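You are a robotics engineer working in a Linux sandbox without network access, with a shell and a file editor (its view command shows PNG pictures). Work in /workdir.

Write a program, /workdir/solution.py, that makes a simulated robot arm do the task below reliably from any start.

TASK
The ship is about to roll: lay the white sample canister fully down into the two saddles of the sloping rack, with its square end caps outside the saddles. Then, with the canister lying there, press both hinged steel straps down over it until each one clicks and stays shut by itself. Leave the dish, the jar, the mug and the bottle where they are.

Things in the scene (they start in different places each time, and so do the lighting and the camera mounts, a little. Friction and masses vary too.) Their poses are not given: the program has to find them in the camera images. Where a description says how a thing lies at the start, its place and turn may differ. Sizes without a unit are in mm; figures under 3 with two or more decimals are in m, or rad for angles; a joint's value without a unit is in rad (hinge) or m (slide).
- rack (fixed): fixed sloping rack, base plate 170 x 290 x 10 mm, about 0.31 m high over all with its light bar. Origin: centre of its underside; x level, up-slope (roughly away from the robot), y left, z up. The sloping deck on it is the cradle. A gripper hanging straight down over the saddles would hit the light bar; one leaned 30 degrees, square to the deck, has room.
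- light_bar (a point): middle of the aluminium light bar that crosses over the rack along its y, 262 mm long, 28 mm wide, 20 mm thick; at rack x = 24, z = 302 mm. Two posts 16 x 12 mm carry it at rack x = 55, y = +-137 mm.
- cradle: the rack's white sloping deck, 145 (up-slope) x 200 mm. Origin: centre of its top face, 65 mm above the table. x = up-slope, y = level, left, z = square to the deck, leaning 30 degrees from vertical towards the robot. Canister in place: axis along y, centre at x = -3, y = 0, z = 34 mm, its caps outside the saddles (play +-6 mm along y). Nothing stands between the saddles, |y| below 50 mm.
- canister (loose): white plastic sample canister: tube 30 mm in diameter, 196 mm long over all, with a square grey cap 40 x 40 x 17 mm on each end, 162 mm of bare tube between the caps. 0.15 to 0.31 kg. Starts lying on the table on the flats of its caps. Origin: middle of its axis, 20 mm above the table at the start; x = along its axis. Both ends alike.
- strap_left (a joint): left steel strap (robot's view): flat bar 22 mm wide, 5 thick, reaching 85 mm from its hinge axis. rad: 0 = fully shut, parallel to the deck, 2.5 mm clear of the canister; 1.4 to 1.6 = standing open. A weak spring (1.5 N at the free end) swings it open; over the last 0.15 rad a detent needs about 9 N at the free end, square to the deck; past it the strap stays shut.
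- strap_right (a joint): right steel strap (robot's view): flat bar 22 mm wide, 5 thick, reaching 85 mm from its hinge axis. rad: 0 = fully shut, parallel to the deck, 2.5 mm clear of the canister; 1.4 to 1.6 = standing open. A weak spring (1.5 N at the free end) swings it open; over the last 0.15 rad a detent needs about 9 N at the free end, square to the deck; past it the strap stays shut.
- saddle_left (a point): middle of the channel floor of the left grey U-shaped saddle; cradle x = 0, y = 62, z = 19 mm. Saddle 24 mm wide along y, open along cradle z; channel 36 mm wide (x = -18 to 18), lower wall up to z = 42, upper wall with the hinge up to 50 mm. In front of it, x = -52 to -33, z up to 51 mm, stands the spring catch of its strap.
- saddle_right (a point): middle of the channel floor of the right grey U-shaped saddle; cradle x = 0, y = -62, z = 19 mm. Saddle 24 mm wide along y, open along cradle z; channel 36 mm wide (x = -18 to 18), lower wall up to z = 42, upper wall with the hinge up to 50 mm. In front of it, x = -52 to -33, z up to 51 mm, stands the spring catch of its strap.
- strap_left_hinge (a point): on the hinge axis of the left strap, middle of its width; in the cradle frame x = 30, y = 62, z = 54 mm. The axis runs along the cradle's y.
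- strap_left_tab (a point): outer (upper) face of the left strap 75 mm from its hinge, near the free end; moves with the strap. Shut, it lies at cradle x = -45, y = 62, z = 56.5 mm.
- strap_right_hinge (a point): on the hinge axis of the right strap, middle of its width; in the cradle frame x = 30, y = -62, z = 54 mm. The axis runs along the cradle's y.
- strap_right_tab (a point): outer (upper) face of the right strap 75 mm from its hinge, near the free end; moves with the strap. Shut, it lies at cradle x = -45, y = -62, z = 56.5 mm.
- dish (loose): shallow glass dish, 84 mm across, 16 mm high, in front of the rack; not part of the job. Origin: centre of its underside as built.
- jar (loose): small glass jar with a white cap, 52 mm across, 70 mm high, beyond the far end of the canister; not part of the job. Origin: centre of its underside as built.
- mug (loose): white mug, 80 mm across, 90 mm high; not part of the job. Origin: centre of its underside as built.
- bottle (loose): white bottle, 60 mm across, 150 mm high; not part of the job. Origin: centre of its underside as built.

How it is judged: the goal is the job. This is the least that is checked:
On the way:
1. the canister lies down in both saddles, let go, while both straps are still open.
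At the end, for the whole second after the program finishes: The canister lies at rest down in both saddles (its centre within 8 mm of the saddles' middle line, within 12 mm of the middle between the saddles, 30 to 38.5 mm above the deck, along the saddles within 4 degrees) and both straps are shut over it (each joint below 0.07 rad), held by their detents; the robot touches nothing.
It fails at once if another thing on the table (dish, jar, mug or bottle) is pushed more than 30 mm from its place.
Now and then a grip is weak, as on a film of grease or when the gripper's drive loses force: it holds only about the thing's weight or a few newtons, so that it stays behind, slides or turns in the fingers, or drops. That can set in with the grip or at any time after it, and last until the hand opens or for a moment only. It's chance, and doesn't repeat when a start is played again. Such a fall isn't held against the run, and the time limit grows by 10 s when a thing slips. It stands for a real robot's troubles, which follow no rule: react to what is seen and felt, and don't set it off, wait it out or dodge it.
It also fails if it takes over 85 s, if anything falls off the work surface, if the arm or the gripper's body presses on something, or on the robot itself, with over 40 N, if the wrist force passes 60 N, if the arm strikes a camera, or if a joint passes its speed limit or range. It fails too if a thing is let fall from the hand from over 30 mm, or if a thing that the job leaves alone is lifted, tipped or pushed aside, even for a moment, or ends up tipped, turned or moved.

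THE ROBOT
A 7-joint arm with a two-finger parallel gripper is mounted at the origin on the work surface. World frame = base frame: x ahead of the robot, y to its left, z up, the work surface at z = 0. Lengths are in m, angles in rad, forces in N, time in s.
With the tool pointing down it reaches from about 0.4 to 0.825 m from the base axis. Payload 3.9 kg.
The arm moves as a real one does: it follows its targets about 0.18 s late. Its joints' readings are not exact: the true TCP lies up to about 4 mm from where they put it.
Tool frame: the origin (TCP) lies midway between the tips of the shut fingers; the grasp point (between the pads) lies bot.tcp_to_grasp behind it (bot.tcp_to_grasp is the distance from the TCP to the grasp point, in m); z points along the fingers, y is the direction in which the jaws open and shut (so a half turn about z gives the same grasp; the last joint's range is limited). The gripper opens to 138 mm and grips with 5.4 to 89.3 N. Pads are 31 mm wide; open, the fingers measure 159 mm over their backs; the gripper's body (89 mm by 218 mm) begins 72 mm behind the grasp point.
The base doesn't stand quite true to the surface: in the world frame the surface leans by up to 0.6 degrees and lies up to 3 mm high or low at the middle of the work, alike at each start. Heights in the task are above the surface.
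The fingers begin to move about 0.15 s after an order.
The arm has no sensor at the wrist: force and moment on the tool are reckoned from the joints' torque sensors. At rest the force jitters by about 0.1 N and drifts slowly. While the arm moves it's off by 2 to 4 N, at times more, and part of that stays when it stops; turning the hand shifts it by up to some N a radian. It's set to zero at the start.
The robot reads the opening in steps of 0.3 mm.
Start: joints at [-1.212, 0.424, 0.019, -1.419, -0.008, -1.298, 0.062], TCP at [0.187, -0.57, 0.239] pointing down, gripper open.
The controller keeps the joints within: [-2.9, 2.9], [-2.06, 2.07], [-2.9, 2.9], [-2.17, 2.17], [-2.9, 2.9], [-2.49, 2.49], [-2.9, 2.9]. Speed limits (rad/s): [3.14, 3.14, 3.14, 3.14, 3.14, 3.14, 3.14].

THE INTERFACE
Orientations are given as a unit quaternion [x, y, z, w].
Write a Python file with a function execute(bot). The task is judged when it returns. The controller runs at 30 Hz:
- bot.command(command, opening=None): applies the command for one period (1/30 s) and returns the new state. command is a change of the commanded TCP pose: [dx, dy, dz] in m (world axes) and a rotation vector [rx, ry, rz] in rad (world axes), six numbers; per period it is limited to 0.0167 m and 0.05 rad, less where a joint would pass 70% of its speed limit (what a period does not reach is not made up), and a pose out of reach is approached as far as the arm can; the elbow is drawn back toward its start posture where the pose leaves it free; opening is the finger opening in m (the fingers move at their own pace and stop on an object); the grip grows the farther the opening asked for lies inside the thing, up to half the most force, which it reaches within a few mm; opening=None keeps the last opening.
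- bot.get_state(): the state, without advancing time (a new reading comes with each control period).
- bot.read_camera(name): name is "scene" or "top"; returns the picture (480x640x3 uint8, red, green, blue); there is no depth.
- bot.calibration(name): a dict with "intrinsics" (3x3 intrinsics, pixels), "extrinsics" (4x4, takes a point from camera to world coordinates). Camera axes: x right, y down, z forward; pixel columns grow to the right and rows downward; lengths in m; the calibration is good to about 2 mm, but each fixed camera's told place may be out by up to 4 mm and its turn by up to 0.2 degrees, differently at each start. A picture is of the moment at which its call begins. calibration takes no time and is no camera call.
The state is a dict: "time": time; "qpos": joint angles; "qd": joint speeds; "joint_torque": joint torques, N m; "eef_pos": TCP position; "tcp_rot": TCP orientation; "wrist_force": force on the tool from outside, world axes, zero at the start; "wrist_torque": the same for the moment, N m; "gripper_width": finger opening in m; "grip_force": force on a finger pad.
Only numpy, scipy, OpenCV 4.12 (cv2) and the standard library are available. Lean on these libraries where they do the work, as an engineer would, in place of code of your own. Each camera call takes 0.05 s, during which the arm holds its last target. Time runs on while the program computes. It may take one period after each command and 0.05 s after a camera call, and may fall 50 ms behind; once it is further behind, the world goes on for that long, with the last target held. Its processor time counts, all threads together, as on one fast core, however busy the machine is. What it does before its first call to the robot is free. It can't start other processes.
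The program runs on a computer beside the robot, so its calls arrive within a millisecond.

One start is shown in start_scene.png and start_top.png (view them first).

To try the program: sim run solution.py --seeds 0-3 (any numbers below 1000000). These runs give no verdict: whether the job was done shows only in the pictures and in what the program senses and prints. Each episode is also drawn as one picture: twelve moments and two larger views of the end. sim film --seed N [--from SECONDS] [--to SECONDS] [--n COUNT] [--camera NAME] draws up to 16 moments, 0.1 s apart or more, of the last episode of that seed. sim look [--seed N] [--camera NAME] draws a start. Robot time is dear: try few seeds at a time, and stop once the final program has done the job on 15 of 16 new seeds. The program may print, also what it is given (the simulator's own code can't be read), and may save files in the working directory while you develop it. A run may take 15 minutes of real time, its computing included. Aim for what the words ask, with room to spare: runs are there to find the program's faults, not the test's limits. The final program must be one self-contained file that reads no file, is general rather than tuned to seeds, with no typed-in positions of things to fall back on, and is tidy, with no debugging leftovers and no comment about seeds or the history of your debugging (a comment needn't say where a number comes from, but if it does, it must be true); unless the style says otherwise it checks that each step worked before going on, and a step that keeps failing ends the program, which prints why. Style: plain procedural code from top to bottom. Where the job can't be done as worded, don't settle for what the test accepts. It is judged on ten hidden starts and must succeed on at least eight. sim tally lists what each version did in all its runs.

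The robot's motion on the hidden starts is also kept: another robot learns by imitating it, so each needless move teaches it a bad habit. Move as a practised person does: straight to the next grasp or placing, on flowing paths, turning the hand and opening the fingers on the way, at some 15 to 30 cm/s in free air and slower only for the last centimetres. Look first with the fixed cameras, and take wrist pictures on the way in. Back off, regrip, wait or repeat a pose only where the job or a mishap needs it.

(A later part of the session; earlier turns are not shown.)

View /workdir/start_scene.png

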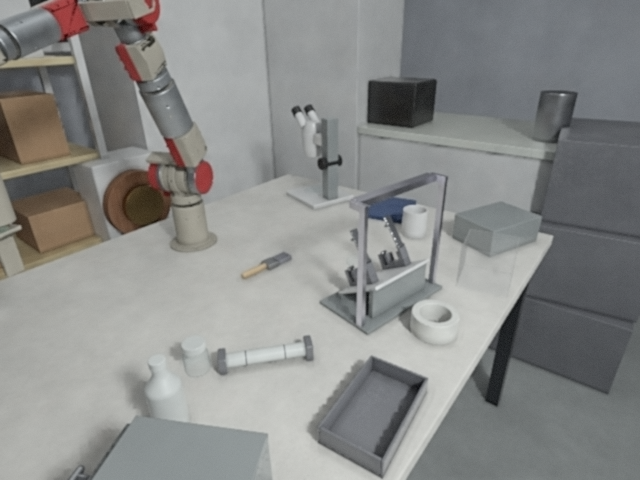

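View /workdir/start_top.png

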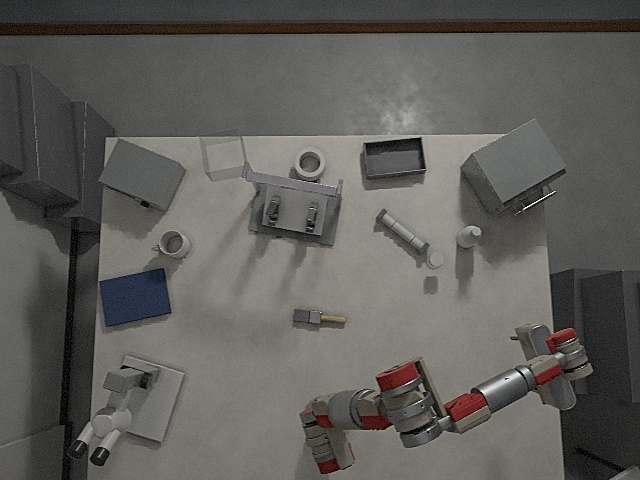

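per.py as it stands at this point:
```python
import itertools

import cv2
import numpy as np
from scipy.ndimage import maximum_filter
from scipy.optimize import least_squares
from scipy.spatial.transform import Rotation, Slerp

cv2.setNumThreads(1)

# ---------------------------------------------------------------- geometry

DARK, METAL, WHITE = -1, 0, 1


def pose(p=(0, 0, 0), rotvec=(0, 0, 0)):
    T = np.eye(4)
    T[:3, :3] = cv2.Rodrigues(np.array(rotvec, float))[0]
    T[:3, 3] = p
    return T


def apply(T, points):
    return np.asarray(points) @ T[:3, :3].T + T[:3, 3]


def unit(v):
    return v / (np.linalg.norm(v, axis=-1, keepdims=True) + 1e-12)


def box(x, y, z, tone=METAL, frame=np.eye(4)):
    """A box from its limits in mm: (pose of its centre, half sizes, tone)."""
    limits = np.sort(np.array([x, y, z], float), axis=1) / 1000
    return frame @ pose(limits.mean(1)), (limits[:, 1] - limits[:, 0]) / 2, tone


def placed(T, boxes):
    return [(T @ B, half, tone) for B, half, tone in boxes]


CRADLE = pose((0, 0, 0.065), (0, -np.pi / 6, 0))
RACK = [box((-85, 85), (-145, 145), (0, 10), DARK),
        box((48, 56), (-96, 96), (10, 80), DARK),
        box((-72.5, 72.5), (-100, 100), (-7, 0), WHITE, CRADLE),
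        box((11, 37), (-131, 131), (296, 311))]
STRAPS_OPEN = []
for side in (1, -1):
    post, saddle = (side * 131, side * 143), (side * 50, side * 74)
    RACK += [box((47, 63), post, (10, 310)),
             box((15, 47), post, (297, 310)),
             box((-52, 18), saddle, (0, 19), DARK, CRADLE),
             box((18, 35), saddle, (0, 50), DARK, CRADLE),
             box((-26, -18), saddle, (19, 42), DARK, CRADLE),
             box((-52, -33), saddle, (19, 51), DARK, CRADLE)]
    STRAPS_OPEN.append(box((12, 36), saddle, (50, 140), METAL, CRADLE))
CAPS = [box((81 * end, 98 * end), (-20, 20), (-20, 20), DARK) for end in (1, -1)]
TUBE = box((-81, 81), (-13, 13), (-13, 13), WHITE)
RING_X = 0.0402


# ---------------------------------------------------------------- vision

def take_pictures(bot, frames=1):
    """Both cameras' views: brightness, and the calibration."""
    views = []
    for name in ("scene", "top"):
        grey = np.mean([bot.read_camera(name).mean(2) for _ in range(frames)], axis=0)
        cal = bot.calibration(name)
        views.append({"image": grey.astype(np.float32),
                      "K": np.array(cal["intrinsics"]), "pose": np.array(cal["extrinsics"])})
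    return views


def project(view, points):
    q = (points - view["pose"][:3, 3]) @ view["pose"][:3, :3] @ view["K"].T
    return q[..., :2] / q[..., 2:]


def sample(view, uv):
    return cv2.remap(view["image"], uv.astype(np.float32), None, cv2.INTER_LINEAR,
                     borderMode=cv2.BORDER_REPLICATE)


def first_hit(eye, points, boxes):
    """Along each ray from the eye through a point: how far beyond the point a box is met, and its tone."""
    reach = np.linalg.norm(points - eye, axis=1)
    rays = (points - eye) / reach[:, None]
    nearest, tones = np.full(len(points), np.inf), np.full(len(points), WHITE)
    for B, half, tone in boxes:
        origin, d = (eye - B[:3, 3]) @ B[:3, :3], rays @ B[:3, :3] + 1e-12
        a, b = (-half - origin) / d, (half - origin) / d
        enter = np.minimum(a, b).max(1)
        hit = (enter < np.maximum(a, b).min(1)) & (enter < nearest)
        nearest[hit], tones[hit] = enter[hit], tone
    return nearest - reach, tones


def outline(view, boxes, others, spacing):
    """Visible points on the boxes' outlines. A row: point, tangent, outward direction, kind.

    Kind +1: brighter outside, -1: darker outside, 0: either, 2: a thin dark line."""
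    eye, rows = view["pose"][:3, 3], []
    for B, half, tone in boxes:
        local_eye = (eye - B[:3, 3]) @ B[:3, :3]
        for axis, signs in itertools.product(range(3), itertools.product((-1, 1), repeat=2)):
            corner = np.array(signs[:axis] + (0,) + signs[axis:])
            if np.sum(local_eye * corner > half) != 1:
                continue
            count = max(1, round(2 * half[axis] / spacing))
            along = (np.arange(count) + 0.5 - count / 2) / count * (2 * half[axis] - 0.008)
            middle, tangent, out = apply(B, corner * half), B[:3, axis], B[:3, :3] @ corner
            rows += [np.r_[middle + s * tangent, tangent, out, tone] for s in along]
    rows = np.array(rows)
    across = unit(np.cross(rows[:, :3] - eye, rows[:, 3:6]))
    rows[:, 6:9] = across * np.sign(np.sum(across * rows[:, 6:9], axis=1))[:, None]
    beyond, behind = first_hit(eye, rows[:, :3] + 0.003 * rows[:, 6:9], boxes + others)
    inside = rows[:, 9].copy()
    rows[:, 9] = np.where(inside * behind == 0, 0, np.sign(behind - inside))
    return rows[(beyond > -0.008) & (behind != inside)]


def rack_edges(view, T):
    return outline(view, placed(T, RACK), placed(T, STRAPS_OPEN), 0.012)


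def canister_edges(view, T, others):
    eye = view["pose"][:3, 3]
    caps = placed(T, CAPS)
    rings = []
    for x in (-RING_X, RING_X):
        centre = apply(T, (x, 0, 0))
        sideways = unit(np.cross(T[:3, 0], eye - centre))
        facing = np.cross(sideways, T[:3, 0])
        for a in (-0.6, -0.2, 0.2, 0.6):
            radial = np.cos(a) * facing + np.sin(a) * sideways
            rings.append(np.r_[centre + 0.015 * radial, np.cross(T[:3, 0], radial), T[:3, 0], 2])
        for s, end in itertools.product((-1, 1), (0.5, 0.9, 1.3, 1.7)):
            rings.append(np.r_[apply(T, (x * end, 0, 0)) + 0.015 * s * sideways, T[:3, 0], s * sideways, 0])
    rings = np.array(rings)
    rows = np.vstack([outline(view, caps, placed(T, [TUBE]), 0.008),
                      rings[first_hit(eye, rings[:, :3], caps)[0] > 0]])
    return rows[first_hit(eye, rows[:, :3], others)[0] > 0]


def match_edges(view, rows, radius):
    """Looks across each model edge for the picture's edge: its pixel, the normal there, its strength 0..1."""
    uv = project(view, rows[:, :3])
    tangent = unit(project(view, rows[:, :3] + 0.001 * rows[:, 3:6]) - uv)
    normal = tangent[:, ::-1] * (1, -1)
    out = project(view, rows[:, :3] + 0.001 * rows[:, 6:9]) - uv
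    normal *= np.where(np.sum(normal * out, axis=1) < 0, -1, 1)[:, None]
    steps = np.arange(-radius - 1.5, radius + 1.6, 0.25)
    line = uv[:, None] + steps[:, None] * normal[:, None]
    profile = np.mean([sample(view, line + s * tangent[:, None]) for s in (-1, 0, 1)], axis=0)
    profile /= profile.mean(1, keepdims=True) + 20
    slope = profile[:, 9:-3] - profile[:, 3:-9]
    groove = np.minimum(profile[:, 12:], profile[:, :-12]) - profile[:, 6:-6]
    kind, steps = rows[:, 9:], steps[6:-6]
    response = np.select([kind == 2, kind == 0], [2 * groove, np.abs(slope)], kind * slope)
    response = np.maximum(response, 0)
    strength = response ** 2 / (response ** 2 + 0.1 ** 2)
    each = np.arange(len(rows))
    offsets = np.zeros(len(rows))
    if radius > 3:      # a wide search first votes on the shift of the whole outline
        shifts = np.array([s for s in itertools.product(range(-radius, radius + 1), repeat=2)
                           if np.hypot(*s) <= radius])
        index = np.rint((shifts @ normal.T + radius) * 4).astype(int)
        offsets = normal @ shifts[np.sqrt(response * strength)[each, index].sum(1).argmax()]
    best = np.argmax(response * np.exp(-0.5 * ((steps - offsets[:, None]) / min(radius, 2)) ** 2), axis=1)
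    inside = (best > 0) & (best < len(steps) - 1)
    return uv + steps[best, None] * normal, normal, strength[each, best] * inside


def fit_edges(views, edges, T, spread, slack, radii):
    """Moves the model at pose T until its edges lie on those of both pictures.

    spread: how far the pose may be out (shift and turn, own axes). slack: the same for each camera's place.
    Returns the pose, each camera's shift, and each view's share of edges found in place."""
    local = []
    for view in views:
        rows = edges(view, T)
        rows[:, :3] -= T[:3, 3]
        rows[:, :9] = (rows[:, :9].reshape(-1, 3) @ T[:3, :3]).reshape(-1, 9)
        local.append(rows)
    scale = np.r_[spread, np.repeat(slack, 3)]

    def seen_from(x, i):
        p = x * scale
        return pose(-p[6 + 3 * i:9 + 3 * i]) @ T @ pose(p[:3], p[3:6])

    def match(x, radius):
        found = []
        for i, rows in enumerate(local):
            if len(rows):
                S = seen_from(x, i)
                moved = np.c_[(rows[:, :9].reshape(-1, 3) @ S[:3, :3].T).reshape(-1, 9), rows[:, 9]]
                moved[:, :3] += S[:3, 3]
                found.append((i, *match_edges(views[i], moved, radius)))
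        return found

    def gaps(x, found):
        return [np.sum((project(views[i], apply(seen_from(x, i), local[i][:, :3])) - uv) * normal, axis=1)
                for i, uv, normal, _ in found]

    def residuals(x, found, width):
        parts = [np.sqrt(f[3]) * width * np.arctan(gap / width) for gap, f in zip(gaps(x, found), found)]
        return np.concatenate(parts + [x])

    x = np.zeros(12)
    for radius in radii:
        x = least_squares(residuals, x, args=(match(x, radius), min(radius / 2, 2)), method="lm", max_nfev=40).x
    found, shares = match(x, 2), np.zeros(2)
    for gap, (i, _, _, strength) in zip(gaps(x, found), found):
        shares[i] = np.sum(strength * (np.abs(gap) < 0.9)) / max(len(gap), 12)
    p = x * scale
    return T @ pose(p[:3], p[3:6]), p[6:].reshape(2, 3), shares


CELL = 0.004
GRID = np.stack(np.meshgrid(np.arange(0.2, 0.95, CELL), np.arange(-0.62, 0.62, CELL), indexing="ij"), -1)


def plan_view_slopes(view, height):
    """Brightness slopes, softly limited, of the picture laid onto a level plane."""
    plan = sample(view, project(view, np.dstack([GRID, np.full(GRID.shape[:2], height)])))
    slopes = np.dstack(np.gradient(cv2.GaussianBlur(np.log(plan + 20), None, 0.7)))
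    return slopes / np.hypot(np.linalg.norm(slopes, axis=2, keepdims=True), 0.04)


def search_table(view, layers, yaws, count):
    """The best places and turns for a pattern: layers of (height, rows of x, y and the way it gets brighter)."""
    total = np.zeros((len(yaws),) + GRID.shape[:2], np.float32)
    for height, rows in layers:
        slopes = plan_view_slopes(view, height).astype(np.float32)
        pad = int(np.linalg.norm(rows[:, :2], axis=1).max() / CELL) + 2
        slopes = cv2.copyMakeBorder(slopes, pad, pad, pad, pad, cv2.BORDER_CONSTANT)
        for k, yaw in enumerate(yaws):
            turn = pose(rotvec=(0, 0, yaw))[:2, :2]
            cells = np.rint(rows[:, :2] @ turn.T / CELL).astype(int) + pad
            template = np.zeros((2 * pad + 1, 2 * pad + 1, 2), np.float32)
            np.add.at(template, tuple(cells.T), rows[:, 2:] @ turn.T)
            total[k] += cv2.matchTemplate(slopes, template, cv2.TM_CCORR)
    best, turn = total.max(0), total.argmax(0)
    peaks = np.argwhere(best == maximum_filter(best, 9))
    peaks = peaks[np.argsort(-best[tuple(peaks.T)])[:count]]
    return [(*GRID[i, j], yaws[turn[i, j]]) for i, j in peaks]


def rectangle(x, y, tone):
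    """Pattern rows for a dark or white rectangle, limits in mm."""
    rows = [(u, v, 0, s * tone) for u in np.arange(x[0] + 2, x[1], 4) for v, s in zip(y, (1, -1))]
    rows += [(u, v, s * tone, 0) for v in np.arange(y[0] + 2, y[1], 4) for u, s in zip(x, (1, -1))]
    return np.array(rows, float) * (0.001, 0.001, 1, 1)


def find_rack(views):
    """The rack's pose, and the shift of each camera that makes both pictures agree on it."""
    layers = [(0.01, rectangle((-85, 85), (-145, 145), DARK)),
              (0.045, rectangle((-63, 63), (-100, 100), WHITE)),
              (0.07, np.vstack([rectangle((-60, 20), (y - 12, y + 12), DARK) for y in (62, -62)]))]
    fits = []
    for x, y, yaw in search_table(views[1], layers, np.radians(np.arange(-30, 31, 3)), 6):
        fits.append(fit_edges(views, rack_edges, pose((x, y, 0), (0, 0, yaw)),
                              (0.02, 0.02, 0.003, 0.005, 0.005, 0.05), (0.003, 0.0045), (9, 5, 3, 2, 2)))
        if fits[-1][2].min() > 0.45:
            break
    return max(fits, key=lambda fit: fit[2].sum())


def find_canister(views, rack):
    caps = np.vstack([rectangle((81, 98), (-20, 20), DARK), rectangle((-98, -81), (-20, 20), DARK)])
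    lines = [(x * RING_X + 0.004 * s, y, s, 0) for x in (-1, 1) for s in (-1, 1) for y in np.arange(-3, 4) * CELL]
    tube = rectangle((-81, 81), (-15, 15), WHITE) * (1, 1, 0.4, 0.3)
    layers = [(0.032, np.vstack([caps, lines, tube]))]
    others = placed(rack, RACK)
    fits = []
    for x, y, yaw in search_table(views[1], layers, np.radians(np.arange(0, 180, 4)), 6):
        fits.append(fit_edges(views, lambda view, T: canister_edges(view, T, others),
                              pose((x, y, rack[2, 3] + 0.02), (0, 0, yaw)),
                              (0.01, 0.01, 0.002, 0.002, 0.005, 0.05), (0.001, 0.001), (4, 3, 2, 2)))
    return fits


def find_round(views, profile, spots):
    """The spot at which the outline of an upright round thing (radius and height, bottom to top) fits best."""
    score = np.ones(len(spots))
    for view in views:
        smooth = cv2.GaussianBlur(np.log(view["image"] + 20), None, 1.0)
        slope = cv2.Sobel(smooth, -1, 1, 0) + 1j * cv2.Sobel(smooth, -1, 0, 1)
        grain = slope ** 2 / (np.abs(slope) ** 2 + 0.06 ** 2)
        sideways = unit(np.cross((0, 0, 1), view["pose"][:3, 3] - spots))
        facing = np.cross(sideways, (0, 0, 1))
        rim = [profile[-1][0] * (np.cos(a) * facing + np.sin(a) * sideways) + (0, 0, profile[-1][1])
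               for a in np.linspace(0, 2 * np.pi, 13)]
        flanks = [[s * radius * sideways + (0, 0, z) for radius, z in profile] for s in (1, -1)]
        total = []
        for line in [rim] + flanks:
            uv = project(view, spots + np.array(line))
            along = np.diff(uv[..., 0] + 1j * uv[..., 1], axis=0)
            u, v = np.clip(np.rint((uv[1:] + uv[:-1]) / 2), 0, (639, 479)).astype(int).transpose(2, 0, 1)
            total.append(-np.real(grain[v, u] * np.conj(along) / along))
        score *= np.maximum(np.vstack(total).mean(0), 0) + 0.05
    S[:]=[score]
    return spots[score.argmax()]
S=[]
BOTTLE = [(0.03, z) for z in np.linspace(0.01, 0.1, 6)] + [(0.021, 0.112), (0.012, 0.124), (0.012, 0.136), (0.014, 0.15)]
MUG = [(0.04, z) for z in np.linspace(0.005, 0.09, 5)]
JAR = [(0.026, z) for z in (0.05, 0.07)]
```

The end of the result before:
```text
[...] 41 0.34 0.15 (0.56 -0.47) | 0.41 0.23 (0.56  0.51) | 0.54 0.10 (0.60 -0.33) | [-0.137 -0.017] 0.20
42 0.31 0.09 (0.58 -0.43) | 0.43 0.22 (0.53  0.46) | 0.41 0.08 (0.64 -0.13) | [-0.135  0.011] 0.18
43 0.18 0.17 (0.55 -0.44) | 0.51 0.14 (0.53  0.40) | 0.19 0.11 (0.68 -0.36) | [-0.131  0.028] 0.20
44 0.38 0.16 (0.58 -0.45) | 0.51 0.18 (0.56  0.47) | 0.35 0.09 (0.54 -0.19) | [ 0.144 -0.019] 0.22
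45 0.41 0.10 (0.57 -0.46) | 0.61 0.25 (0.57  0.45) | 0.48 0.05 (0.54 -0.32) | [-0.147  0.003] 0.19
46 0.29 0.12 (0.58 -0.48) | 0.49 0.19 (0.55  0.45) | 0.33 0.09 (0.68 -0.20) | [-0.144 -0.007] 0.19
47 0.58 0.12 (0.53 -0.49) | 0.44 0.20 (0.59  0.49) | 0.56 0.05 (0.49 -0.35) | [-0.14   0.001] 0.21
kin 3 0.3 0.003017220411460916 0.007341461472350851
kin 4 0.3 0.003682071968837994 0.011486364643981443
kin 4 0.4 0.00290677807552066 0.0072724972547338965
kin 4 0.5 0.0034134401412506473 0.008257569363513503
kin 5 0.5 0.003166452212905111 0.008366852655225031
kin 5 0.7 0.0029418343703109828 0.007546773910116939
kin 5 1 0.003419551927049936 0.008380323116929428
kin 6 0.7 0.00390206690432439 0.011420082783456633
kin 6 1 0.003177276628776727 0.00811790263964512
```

```bash
cd /workdir; cat > solution.py <<'E'
"""Lay the canister into the rack's saddles and press both straps shut.

Edge models of the rack and the canister are fitted to the two fixed cameras. The grasp and the paths
are chosen against a clearance model of the hand and wrist. Above the saddles the held canister is
measured against the rack, which cancels the errors of cameras, arm and grip. Both straps are then
shut in one stroke, a fingertip on each.
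"""
import itertools

import cv2
import numpy as np
from scipy.interpolate import BSpline
from scipy.ndimage import maximum_filter, uniform_filter1d
from scipy.optimize import least_squares
from scipy.spatial.transform import Rotation

cv2.setNumThreads(1)


class GiveUp(Exception):
    """A step has failed for good; the message says why."""


# ---------------------------------------------------------------- geometry

DARK, METAL, WHITE = -1, 0, 1
UP = np.array([0.0, 0.0, 1.0])


def pose(p=(0, 0, 0), rotvec=(0, 0, 0)):
    T = np.eye(4)
    T[:3, :3] = cv2.Rodrigues(np.array(rotvec, float))[0]
    T[:3, 3] = p
    return T


def apply(T, points):
    return np.asarray(points) @ T[:3, :3].T + T[:3, 3]


def unit(v):
    return v / (np.linalg.norm(v, axis=-1, keepdims=True) + 1e-12)


def wrap(angle):
    return (angle + np.pi) % (2 * np.pi) - np.pi


def box(x, y, z, tone=METAL, frame=np.eye(4)):
    """A box from its limits in mm: (pose of its centre, half sizes, tone)."""
    limits = np.sort(np.array([x, y, z], float), axis=1) / 1000
    return frame @ pose(limits.mean(1)), (limits[:, 1] - limits[:, 0]) / 2, tone


def placed(T, boxes):
    return [(T @ B, half, tone) for B, half, tone in boxes]


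# The rack, in its own frame.
CRADLE = pose((0, 0, 0.065), (0, -np.pi / 6, 0))
RACK = [box((-85, 85), (-145, 145), (0, 10), DARK),
        box((48, 56), (-96, 96), (10, 80), DARK),
        box((-72.5, 72.5), (-100, 100), (-7, 0), WHITE, CRADLE),
        box((11, 37), (-131, 131), (296, 311))]
STRAP_ROOM = []     # where the open straps and their hooks may stand
for side in (1, -1):
    post, saddle = (side * 131, side * 143), (side * 50, side * 74)
    RACK += [box((47, 63), post, (10, 310)),
             box((15, 47), post, (297, 310)),
             box((-52, 18), saddle, (0, 19), DARK, CRADLE),
             box((18, 35), saddle, (0, 50), DARK, CRADLE),
             box((-26, -18), saddle, (19, 42), DARK, CRADLE),
             box((-52, -33), saddle, (19, 51), DARK, CRADLE)]
    STRAP_ROOM += [box((20, 35), (side * 51, side * 73), (50, 110), METAL, CRADLE),
                   box((9, 35), (side * 51, side * 73), (115, 139), METAL, CRADLE)]
SEAT = np.array([-0.003, 0, 0.034])     # the canister's centre in the cradle frame

# The canister, in its own frame.
CAPS = [box((81 * end, 98 * end), (-20, 20), (-20, 20), DARK) for end in (1, -1)]
TUBE = box((-81, 81), (-13, 13), (-13, 13), WHITE)
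RING_X = 0.0402     # two thin dark rings go round the tube

# Round things: radius and height, from bottom to top.
BOTTLE = ([(0.03, z) for z in np.linspace(0.01, 0.1, 6)]
          + [(0.021, 0.112), (0.012, 0.124), (0.012, 0.136), (0.014, 0.15)])
MUG = [(0.04, z) for z in np.linspace(0.005, 0.09, 5)]
JAR = [(0.026, 0.05), (0.026, 0.07)]

# The arm.
SHOULDER = np.array([0, 0, 0.234])
UPPER_ARM, FOREARM, WRIST_TO_TCP = 0.502, 0.406, 0.343


def strap(side, angle):
    hinge = CRADLE @ pose((0.03, side * 0.062, 0.054), (0, angle, 0))
    return box((-85, -15), (-11, 11), (-2.5, 2.5), METAL, hinge)


def hand_boxes(opening):
    """In the tool frame: fingers, their slides, the body, the lump on its side, the last link."""
    gap = opening * 500
    return [box((-15.5, 15.5), (gap, gap + 8), (-83, 0)),
            box((-15.5, 15.5), (-gap, -gap - 8), (-83, 0)),
            box((-20, 20), (-gap - 35, gap + 35), (-97, -83)),
            box((-27, 27), (-109, 109), (-203, -95)),
            box((-62, -27), (-13, 13), (-125, -90)),
            box((-26, 26), (-26, 26), (-343, -203))]


# ---------------------------------------------------------------- vision

E
python3 - <<'E'
s=open('per.py').read()
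a=s.index("def take_pictures"); b=s.index("def find_rack")
s=s[a:b].replace("placed(T, STRAPS_OPEN)","placed(T, STRAP_ROOM)")
r=open('per.py').read(); r=r[r.index("def find_round"):r.index("S=[]\n")].replace("    S[:]=[score]\n","").replace("(0, 0, 1)","UP")
open('solution.py','a').write(s+r)
E
cat >> solution.py <<'E'


def find_rack(bot):
    """The rack's pose, the shift of each camera that makes both agree on it, and the views so corrected."""
    saddles = np.vstack([rectangle((-60, 20), (y - 12, y + 12), DARK) for y in (62, -62)])
    layers = [(0.01, rectangle((-85, 85), (-145, 145), DARK)),
              (0.045, rectangle((-63, 63), (-100, 100), WHITE)), (0.07, saddles)]
    for _ in range(3):
        views = take_pictures(bot, frames=2)
        for x, y, yaw in search_table(views[1], layers, np.radians(np.arange(-30, 31, 3)), 6):
            rack, shifts, shares = fit_edges(views, rack_edges, pose((x, y, 0), (0, 0, yaw)),
                                             (0.02, 0.02, 0.003, 0.004, 0.004, 0.05), (0.003, 0.0045),
                                             (9, 5, 3, 2, 2))
            if shares[0] > 0.33 and shares[1] > 0.5:
                for view, shift in zip(views, shifts):
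                    view["pose"][:3, 3] += shift
                return rack, shifts, views
    raise GiveUp("the rack was not found in the pictures")


def fit_canister(views, guess, others, spread, radii):
    """The canister's pose near a guess, and how well it fits (0..1); others: boxes that may hide it."""
    T, _, shares = fit_edges(views, lambda view, T: canister_edges(view, T, others), guess, spread,
                             (0.0007, 0.0007), radii)
    return T, np.sqrt(shares.prod())


def find_canister(views, rack, others, heights=(0.02,)):
    """The best fitting pose of the canister lying at one of the heights above the table, and its fit."""
    caps = [rectangle((-98, -81), (-20, 20), DARK), rectangle((81, 98), (-20, 20), DARK)]
    rings = [(x * RING_X + CELL * s, y * CELL, s, 0) for x in (-1, 1) for s in (-1, 1) for y in range(-3, 4)]
    tube = rectangle((-81, 81), (-15, 15), WHITE) * (1, 1, 0.4, 0.3)
    pattern = np.vstack(caps + [rings, tube])
    best = (None, 0)
    for height in heights:
        z = rack[2, 3] + height
        on_table = height == 0.02
        spread = (0.01, 0.01, 0.002, 0.002, 0.005, 0.05) if on_table else (0.02, 0.02, 0.02, 0.3, 0.2, 0.1)
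        for x, y, yaw in search_table(views[1], [(z + 0.012, pattern)], np.radians(np.arange(0, 180, 4)), 4):
            fit = fit_canister(views, pose((x, y, z), (0, 0, yaw)), others, spread,
                               (4, 3, 2, 2) if on_table else (10, 5, 3, 2))
            best = max(best, fit, key=lambda f: f[1])
            if best[1] > 0.56:
                return best
    return best


def find_bystanders(views, rack, canister):
    """Balls (centre, radius) that fill the bottle, the mug and the jar."""
    spots = np.c_[GRID.reshape(-1, 2), np.full(GRID.size // 2, rack[2, 3])]
    off_rack = np.any(np.abs(apply(np.linalg.inv(rack), spots)[:, :2]) > (0.1, 0.16), axis=1)
    beyond = np.abs(apply(np.linalg.inv(canister), spots)[:, :2]) - (0.14, 0)
    in_reach = off_rack & (np.abs(spots[:, 0] - 0.56) < 0.2)
    balls = []
    for profile, allowed in ((BOTTLE, in_reach), (MUG, in_reach), (JAR, np.hypot(*beyond.T) < 0.04)):
        foot = find_round(views, profile, spots[allowed])
        for (radius, z), a in itertools.product(profile[::-2], np.arange(8) * np.pi / 4):
            balls.append(foot + (radius * np.cos(a), radius * np.sin(a), z))
    return np.array(balls)


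def strap_evidence(view, rack, side, angle):
    """The share of a strap's edges that the picture shows where they would be at this angle."""
    rows = outline(view, placed(rack, [strap(side, angle)]), [], 0.004)
    rows = rows[first_hit(view["pose"][:3, 3], rows[:, :3], placed(rack, RACK))[0] > -0.003]
    if len(rows) < 6:
        return 0.0
    uv, _, strength = match_edges(view, rows, 2)
    return np.mean(strength * (np.linalg.norm(uv - project(view, rows[:, :3]), axis=1) < 1.1))


# ---------------------------------------------------------------- planning
# A hand pose is six numbers: the TCP, the tilt from pointing down (about x and y), and the turn.

MARGIN = 0.025
GRASP_OPENING = 0.056


def hand_frames(poses):
    poses = np.atleast_2d(poses)
    frames = np.tile(np.eye(4), (len(poses), 1, 1))
    turn = Rotation.from_rotvec(poses[:, 3:] * (1, 1, 0)) * Rotation.from_rotvec(poses[:, 5:] * UP)
    frames[:, :3, :3] = turn.as_matrix() * (1, -1, -1)
    frames[:, :3, 3] = poses[:, :3]
    return frames


def hand_pose(T, near=None):
    """The six numbers of a tool frame; the turn is the one nearest to `near`, or to the arm's heading."""
    axis = np.cross(UP, -T[:3, 2])
    tilt = unit(axis) * np.arctan2(np.linalg.norm(axis), -T[2, 2])
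    x = pose(rotvec=-tilt)[:3, :3] @ T[:3, 0]
    near = np.arctan2(T[1, 3], T[0, 3]) if near is None else near
    return np.r_[T[:3, 3], tilt[:2], near + wrap(np.arctan2(x[1], x[0]) - near)]


def moved(hand, offset):
    return hand + np.r_[offset, 0, 0, 0]


def surface_points(boxes, spacing=0.014):
    points = []
    for B, half, _ in boxes:
        axes = [np.linspace(-h, h, max(2, int(2 * h / spacing) + 1)) for h in half]
        grid = np.array(list(itertools.product(*axes)))
        on_edge = np.isclose(np.abs(grid), half).sum(1) >= 2
        points.append(apply(B, grid[on_edge | (np.arange(len(grid)) % 7 == 0)]))
    return np.vstack(points)


def distance_to_boxes(frames, boxes, points):
    """For each frame, the least distance between the boxes that move with it and the points."""
    local = ((points - frames[:, None, :3, 3]) @ frames[:, :3, :3]).astype(np.float32).transpose(2, 0, 1).copy()
    least = np.full(len(frames), np.inf)
    for B, half, _ in boxes:
        square = sum(np.maximum(np.abs(local[k] - float(B[k, 3])) - float(half[k]), 0) ** 2 for k in range(3))
        least = np.minimum(least, square.min(1))
    return np.sqrt(least)


WRIST_CORE = [box((0, 0), (10, 70), (0, 0)), box((-250, 0), (41, 50), (0, 0))]
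WRIST_RADIUS = 0.042


def clearance(scene, poses, opening, grip=None):
    """For each pose, how near the arm, the hand and the held canister come to anything.

    The arm's stretch counts too: it is short of room when nearly straight or tightly folded."""
    frames, points = hand_frames(poses), scene["points"]
    room = distance_to_boxes(frames, hand_boxes(opening), points)
    if grip is not None:
        room = np.minimum(room, distance_to_boxes(frames @ grip, CAPS + [TUBE], points))
    wrist = frames[:, :3, 3] - WRIST_TO_TCP * frames[:, :3, 2]
    stretch = np.linalg.norm(wrist - SHOULDER, axis=1)
    out = unit(wrist - SHOULDER)
    left = unit(np.cross(UP, out))
    bend = np.clip((stretch ** 2 + FOREARM ** 2 - UPPER_ARM ** 2) / (2 * stretch * FOREARM), -1, 1)[:, None]
    forearm = bend * out - np.sqrt(1 - bend ** 2) * np.cross(out, left)
    hinge = unit(np.cross(forearm, frames[:, :3, 2]) + 0.05 * left)
    frames[:, :3] = np.stack([forearm, hinge, np.cross(forearm, hinge), wrist], axis=2)
    wrist_room = distance_to_boxes(frames, WRIST_CORE, points[points[:, 2] > 0.25]) - WRIST_RADIUS
    return np.min([room, wrist_room, (stretch - 0.32) / 4, (0.895 - stretch) / 2], axis=0)


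def spline(controls, count):
    """Poses along a smooth curve from the first control pose to the last, drawn toward the others."""
    degree = min(3, len(controls) - 1)
    knots = np.r_[[0] * degree, np.linspace(0, 1, len(controls) - degree + 1), [1] * degree]
    return BSpline(knots, np.array(controls), degree)(np.linspace(0, 1, count))


def travel(poses):
    """Distance along a path; a turn of one radian counts as 0.2 m."""
    steps = np.diff(poses, axis=0) * (1, 1, 1, 0.2, 0.2, 0.2)
    return np.r_[0, np.cumsum(np.linalg.norm(steps, axis=1))]


def plan_path(scene, head, tail, opening, grip=None):
    """The shortest of a family of curves from the head's control poses to the tail's that keeps clear."""
    a, b = head[-1], tail[0]
    options = []
    for in_a, in_b, aside, rise, turned in itertools.product(
            (0, 0.07, 0.15, 0.24), (0, 0.07, 0.15), (0, 0.07, 0.14), (0, 0.06, 0.12),
            ((0.35, 0.75), (0.7, 1), (0, 0.3))):
        vias = []
        for share, inward, turn in zip((0.25, 0.7), (in_a, in_b), turned):
            via = np.r_[a[:3] + share * (b - a)[:3], a[3:] + turn * (b - a)[3:]]
            far_end = max((a, b), key=lambda p: p[0] - scene["rack"][0, 3])
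            sideways = aside * np.sign(far_end[1] - scene["rack"][1, 3])
            vias.append(moved(via, (-inward, sideways * (share if far_end is b else 1 - share), rise)))
        options.append(head + vias + tail)
    basis = spline(np.eye(len(options[0])), 48)
    paths = basis @ np.array(options)
    lengths = np.linalg.norm(np.diff(np.array(options), axis=1) * (1, 1, 1, 0.1, 0.1, 0.1), axis=2).sum(1)
    ends = clearance(scene, [head[0], tail[-1]], opening, grip)
    best, best_lack = None, np.inf
    for i in np.argsort(lengths):
        s = travel(paths[i])
        needed = np.minimum(MARGIN, np.minimum(0.8 * ends[0] + 0.06 * s, 0.8 * ends[1] + 0.06 * (s[-1] - s)))
        lack = np.max(needed[2::5] - clearance(scene, paths[i][2::5], opening, grip))
        if lack < best_lack:
            lack = np.max(needed - clearance(scene, paths[i], opening, grip))
        if lack < best_lack:
            best, best_lack = options[i], lack
        if lack <= 0:
            break
    return best, best_lack


def over_cradle(scene, grip, centre, lean, way):
    """The hand pose that holds the canister along the saddles, its centre at a point of the cradle frame.

    lean: of the hand from the vertical, toward the robot. way: +-1, the side the tool's x points to."""
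    axis = unit(grip[:3, 0] * np.sign(grip[0, 0]))
    fingers = unit(UP - axis * axis[2])
    in_tool = np.c_[axis, np.cross(fingers, axis), fingers]
    in_rack = pose(rotvec=(0, -lean, 0))[:3, :3] @ np.array([[0, way, 0], [way, 0, 0], [0, 0, -1]])
    T = np.eye(4)
    T[:3, :3] = scene["rack"][:3, :3] @ in_rack @ in_tool.T
    T[:3, 3] = apply(scene["rack"] @ CRADLE, centre) - T[:3, :3] @ grip[:3, 3]
    return hand_pose(T)


def seat_lean(scene):
    """As much lean, for room at the light bar and the straps, as the elbow allows."""
    seat = apply(scene["rack"] @ CRADLE, SEAT)
    for lean in np.radians(np.arange(37, 28, -1)):
        wrist = seat + (WRIST_TO_TCP - 0.01) * scene["rack"][:3, :3] @ (-np.sin(lean), 0, np.cos(lean))
        if np.linalg.norm(wrist - SHOULDER) > 0.41:
            break
    return lean


def way_in(scene, grip, way):
    """Control poses: entering the rack, the look above the saddles, over the channel, seated."""
    lean = scene["lean"]
    return [over_cradle(scene, grip, centre, lean - np.radians(less), way) for centre, less in (
        ((-0.055, 0, 0.125), 15), ((-0.016, 0, 0.085), 5), ((-0.001, 0, 0.068), 0), ((-0.001, 0, SEAT[2]), 0))]


def room_in_rack(scene, grip, way):
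    """The hand's clearance as it lowers the canister into the saddles."""
    frames = hand_frames(spline(way_in(scene, grip, way)[2:], 3))
    return distance_to_boxes(frames, hand_boxes(0.045), scene["points"]).min()


def plan_grasps(scene, canister, now):
    """Grasps across the tube, best first: (hand pose, canister in the tool frame, way in the rack, room)."""
    along = canister[:3, 0]
    up = unit(UP - along * along[2])
    heading = np.arctan2(scene["rack"][1, 3], scene["rack"][0, 3])
    rack_turn = np.arctan2(scene["rack"][1, 0], scene["rack"][0, 0])
    shifts = (0, 0.008, -0.008, 0.016, -0.016)
    in_rack = {shift: room_in_rack(scene, pose((-shift, 0, -0.01)), 1) for shift in shifts}
    grasps = []
    for flip, shift, tilt in itertools.product((1, -1), shifts, np.radians(np.arange(-42, 43, 7))):
        T = np.eye(4)
        z = pose(rotvec=along * tilt)[:3, :3] @ -up
        T[:3, :3] = np.c_[flip * along, np.cross(z, flip * along), z]
        # The lower fingertip must stay above the table, so a tilted grasp there is less deep.
        height = canister[2, 3] - scene["rack"][2, 3]
        depth = min(scene["grasp_depth"], (height - 0.002 - 0.033 * abs(np.sin(tilt))) / np.cos(tilt))
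        T[:3, 3] = canister[:3, 3] + flip * shift * along + depth * z
        hand = hand_pose(T)
        if depth < 0.006 or abs(hand[5] - np.arctan2(hand[1], hand[0])) > 2.5:
            continue
        for way in (1, -1):
            turn = rack_turn + way * np.pi / 2
            if abs(turn - heading) < 1.8:
                cost = (0.25 * max(abs(hand[5] - now[5]) - 1.5, 0) + 0.15 * abs(turn - hand[5]) + abs(tilt)
                        + 15 * abs(shift) + 120 * max(0.007 - in_rack[shift], 0))
                grasps.append([cost, hand, np.linalg.inv(T) @ canister, way])
    hands = np.array([g[1] for g in grasps])
    lifted = hands + np.c_[-0.05 * hand_frames(hands)[:, :3, 2], np.zeros((len(hands), 3))]
    rooms = np.minimum(clearance(scene, hands, GRASP_OPENING), clearance(scene, lifted, GRASP_OPENING))
    costs = [g[0] + 80 * max(MARGIN - room, 0) for g, room in zip(grasps, rooms)]
    return [(*grasps[i][1:], rooms[i]) for i in np.argsort(costs)]


def way_out(hand):
    """Control poses that lead from a grasp back along the fingers, over the jar's height."""
    back = -hand_frames(hand)[0, :3, 2]
    return [hand, moved(hand, 0.055 * back), moved(hand, 0.11 * back)]


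def survey(bot):
    """Looks at the table: the scene (rack, obstacles, cameras' corrections) and the canister's pose."""
    rack, shifts, views = find_rack(bot)
    canister, fit = find_canister(views, rack, placed(rack, RACK))
    if fit < 0.35:
        raise GiveUp("the canister was not found in the pictures")
    points = np.vstack([apply(rack, RACK_POINTS), find_bystanders(views, rack, canister)])
    scene = {"rack": rack, "shifts": shifts, "points": points, "views": views, "grasp_depth": bot.tcp_to_grasp}
    scene["lean"] = seat_lean(scene)
    return scene, canister


RACK_POINTS = surface_points(RACK + STRAP_ROOM)
E
cat > t7.py <<'E'
import pickle,glob,time,sys
from solution import *
np.set_printoptions(precision=3,suppress=True,linewidth=200)
class B:
    tcp_to_grasp=.0115
    def __init__(s,d): s.d=d; s.k=0
    def read_camera(s,n): s.k+=1; return s.d[n][s.k%4]
    def calibration(s,n): return {k:v.copy() for k,v in s.d[n+'_cal'].items()}
if __name__=='__main__':
  print(len(RACK_POINTS))
  now=np.array([.195,-.569,.232,0,0,-1.243])
  for i,f in enumerate(sorted(glob.glob('d/cap*'))):
    t=time.process_time(); sc,C=survey(B(pickle.load(open(f,'rb')))); t1=time.process_time()
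    h,g,way,room=plan_grasps(sc,C,now)[0]; t2=time.process_time()
    p1,l1=plan_path(sc,[now],way_out(h)[::-1],.056); p2,l2=plan_path(sc,way_out(h),way_in(sc,g,way)[:2],.03,g); t3=time.process_time()
    ev=[max((round(strap_evidence(sc['views'][0],sc['rack'],s,a),2),round(a,2)) for a in np.arange(1.3,1.7,.02)) for s in (1,-1)]
    print(i,'lean %.0f tilt %.0f shift %.0f room %.0f rack %.0f | turns %.0f %.0f| lack %.0f %.0f len %.2f %.2f | t %.2f %.2f %.2f'%(np.degrees(sc['lean']),np.degrees(np.hypot(*h[3:5])),-g[0,3]*1e3,room*1e3,room_in_rack(sc,g,way)*1e3,np.degrees(h[5]-now[5]),np.degrees(p2[-1][5]-h[5]),l1*1e3,l2*1e3,travel(spline(p1,50)*(1,1,1,0,0,0))[-1],travel(spline(p2,50)*(1,1,1,0,0,0))[-1],t1-t,t2-t1,t3-t2),np.array(ev).ravel())
E
export OMP_NUM_THREADS=1 OPENBLAS_NUM_THREADS=1; python3 t7.py
```

```text
845
0 lean 37 tilt 0 shift 0 room 73 rack 7 | turns 21 126| lack -42 6 len 0.70 0.73 | t 1.04 0.02 0.45 [0.46 1.54 0.62 1.62]
1 lean 37 tilt 0 shift -0 room 74 rack 7 | turns 108 -114| lack -6 14 len 0.89 0.60 | t 1.03 0.02 0.79 [0.66 1.44 0.87 1.56]
2 lean 37 tilt 7 shift -0 room 33 rack 7 | turns 49 100| lack -8 12 len 0.59 0.69 | t 1.07 0.02 0.42 [0.49 1.6  0.7  1.48]
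3 lean 30 tilt 0 shift 16 room 0 rack 5 | turns -16 -0| lack 18 10 len 0.95 0.56 | t 1.06 0.02 1.08 [0.58 1.46 0.74 1.54]
4 lean 37 tilt 0 shift -0 room 72 rack 7 | turns 117 32| lack -17 8 len 0.58 0.68 | t 1.03 0.02 0.80 [0.64 1.56 0.67 1.64]
5 lean 37 tilt 0 shift -0 room 63 rack 7 | turns 33 -58| lack -19 11 len 0.96 0.77 | t 1.03 0.02 0.92 [0.74 1.62 0.82 1.56]
6 lean 29 tilt 0 shift 16 room 66 rack 5 | turns 43 115| lack -41 3 len 0.69 0.68 | t 1.03 0.02 0.43 [0.54 1.38 0.57 1.58]
7 lean 37 tilt 0 shift 0 room 76 rack 7 | turns 44 -71| lack -28 -3 len 0.90 0.50 | t 1.20 0.02 0.04 [0.68 1.5  0.71 1.5 ]
8 lean 37 tilt 0 shift -0 room 59 rack 7 | turns 151 19| lack -34 10 len 0.65 0.75 | t 1.05 0.02 0.72 [0.51 1.54 0.46 1.56]
9 lean 29 tilt 0 shift -0 room 24 rack 0 | turns 45 -56| lack 13 9 len 0.90 0.63 | t 1.22 0.02 0.72 [0.76 1.52 0.77 1.58]
10 lean 37 tilt 0 shift -0 room 58 rack 7 | turns 18 133| lack -33 11 len 0.75 0.72 | t 1.13 0.02 0.46 [0.58 1.64 0.77 1.66]
11 lean 37 tilt 0 shift -0 room 54 rack 7 | turns 164 -16| lack -29 13 len 0.56 0.80 | t 1.07 0.02 0.96 [0.36 1.6  0.56 1.56]
12 lean 37 tilt 0 shift 0 room 63 rack 7 | turns 25 -53| lack -15 9 len 0.94 0.84 | t 1.25 0.02 0.74 [0.74 1.62 0.77 1.48]
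13 lean 29 tilt 0 shift 16 room 68 rack 5 | turns 112 42| lack -6 14 len 0.99 0.61 | t 1.12 0.02 1.23 [0.76 1.64 0.48 1.52]
14 lean 37 tilt 0 shift -0 room 75 rack 7 | turns 13 -21| lack -13 -3 len 0.84 0.48 | t 1.05 0.02 0.08 [0.64 1.56 0.82 1.66]
15 lean 37 tilt 0 shift -0 room 77 rack 7 | turns -6 154| lack -52 16 len 0.54 0.71 | t 0.98 0.02 0.94 [0.63 1.64 0.72 1.66]
16 lean 37 tilt 0 shift -0 room 59 rack 7 | turns -34 10| lack -20 9 len 0.92 0.81 | t 1.06 0.02 1.08 [0.81 1.6  0.79 1.48]
17 lean 29 tilt 0 shift 16 room 87 rack 5 | turns 133 25| lack -54 -1 len 0.65 0.63 | t 1.06 0.02 0.25 [0.73 1.44 0.8  1.56]
18 lean 30 tilt 0 shift 16 room 76 rack 5 | turns 128 -159| lack -3 8 len 1.01 0.79 | t 1.03 0.02 0.36 [0.67 1.44 0.79 1.52]
19 lean 37 tilt 0 shift -0 room 84 rack 7 | turns 93 -124| lack -21 11 len 0.98 0.74 | t 1.07 0.02 0.72 [0.72 1.66 0.8  1.64]
20 lean 37 tilt 0 shift -0 room 73 rack 7 | turns 106 -124| lack 25 24 len 0.89 0.57 | t 0.97 0.02 0.98 [0.55 1.56 0.62 1.58]
21 lean 37 tilt 0 shift -0 room 61 rack 7 | turns 133 16| lack -36 10 len 0.68 0.77 | t 1.21 0.02 0.67 [0.56 1.58 0.73 1.52]
22 lean 37 tilt 7 shift 16 room 5 rack 8 | turns 60 -74| lack 15 13 len 0.93 0.53 | t 1.03 0.02 0.91 [0.46 1.48 0.73 1.62]
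23 lean 37 tilt 0 shift -0 room 24 rack 7 | turns 54 95| lack 5 12 len 0.72 0.54 | t 1.13 0.02 1.03 [0.46 1.54 0.61 1.6 ]
24 lean 37 tilt 0 shift -0 room 58 rack 7 | turns 126 -145| lack -15 10 len 0.98 0.75 | t 1.11 0.02 0.43 [0.51 1.58 0.7  1.54]
25 lean 37 tilt 0 shift -0 room 52 rack 7 | turns 106 51| lack -27 12 len 0.68 0.53 | t 1.10 0.02 0.52 [0.41 1.4  0.86 1.6 ]
26 lean 37 tilt 0 shift -0 room 62 rack 7 | turns 42 -55| lack -37 13 len 0.64 0.55 | t 1.21 0.02 1.12 [0.57 1.54 0.73 1.52]
27 lean 31 tilt 21 shift 16 room 22 rack 5 | turns 58 -82| lack -4 4 len 0.99 0.64 | t 1.20 0.02 0.59 [0.72 1.62 0.5  1.52]
28 lean 37 tilt 0 shift -0 room 61 rack 7 | turns 168 -21| lack -36 7 len 0.71 0.67 | t 1.00 0.02 0.45 [0.55 1.68 0.61 1.56]
29 lean 37 tilt 0 shift -0 room 63 rack 7 | turns 139 16| lack -38 5 len 0.64 0.62 | t 1.01 0.02 0.52 [0.53 1.46 0.77 1.66]
30 lean 37 tilt 0 shift -0 room 60 rack 7 | turns 20 144| lack -35 9 len 0.69 0.59 | t 1.02 0.02 0.43 [0.58 1.5  0.73 1.52]
31 lean 37 tilt 0 shift -0 room 91 rack 7 | turns 8 -28| lack -10 7 len 0.91 0.72 | t 1.03 0.02 0.70 [0.57 1.52 0.72 1.54]
32 lean 37 tilt 0 shift 0 room 47 rack 7 | turns -13 -11| lack -7 22 len 0.87 0.46 | t 1.06 0.02 0.90 [0.66 1.5  0.7  1.42]
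33 lean 37 tilt 0 shift -0 room 54 rack 7 | turns -37 11| lack -6 14 len 0.98 0.59 | t 1.05 0.02 1.14 [0.72 1.52 0.53 1.38]
34 lean 37 tilt 0 shift -0 room 94 rack 7 | turns -78 63| lack -27 5 len 0.69 0.63 | t 1.06 0.03 0.43 [0.61 1.56 0.6  1.62]
35 lean 37 tilt 0 shift -0 room 57 rack 7 | turns 6 -12| lack -23 6 len 0.83 0.79 | t 0.98 0.02 0.53 [0.72 1.6  0.74 1.64]
36 lean 29 tilt 0 shift 16 room 73 rack 5 | turns 144 14| lack -46 10 len 0.66 0.70 | t 1.05 0.02 0.61 [0.81 1.46 0.87 1.5 ]
37 lean 37 tilt 0 shift -0 room 73 rack 7 | turns -14 1| lack -1 9 len 0.86 0.68 | t 1.02 0.02 0.58 [0.48 1.44 0.72 1.6 ]
38 lean 33 tilt 7 shift 16 room 25 rack 5 | turns 93 72| lack -5 8 len 0.71 0.62 | t 1.07 0.02 0.81 [0.59 1.5  0.79 1.46]
39 lean 29 tilt 0 shift 16 room 65 rack 5 | turns -30 5| lack -4 18 len 0.96 0.73 | t 1.12 0.03 1.05 [0.67 1.5  0.6  1.54]
40 lean 37 tilt 0 shift 0 room 68 rack 7 | turns 97 51| lack -0 11 len 0.90 0.57 | t 1.04 0.02 0.73 [0.61 1.58 0.75 1.46]
41 lean 37 tilt 0 shift -0 room 57 rack 7 | turns 163 8| lack -32 12 len 0.64 0.77 | t 1.15 0.02 1.05 [0.73 1.58 0.33 1.62]
42 lean 37 tilt 0 shift -0 room 52 rack 7 | turns 67 -80| lack -27 14 len 0.65 0.59 | t 1.16 0.02 0.43 [0.21 1.48 0.84 1.52]
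43 lean 35 tilt 0 shift 16 room 51 rack 6 | turns 24 -33| lack -26 14 len 0.63 0.44 | t 1.12 0.02 0.86 [0.71 1.56 0.75 1.62]
44 lean 31 tilt 14 shift 16 room 36 rack 5 | turns 23 -29| lack -11 6 len 0.62 0.76 | t 1.07 0.02 0.36 [0.69 1.62 0.64 1.64]
45 lean 29 tilt 0 shift 16 room 44 rack 5 | turns -64 54| lack -13 4 len 0.66 0.65 | t 1.16 0.03 0.41 [0.62 1.54 0.54 1.56]
46 lean 32 tilt 0 shift 16 room 69 rack 5 | turns 66 -82| lack -44 4 len 0.61 0.59 | t 1.03 0.02 0.45 [0.77 1.58 0.79 1.6 ]
47 lean 37 tilt 0 shift -0 room 60 rack 7 | turns 99 51| lack -35 8 len 0.61 0.67 | t 1.12 0.02 0.47 [0.46 1.4  0.59 1.68]
```

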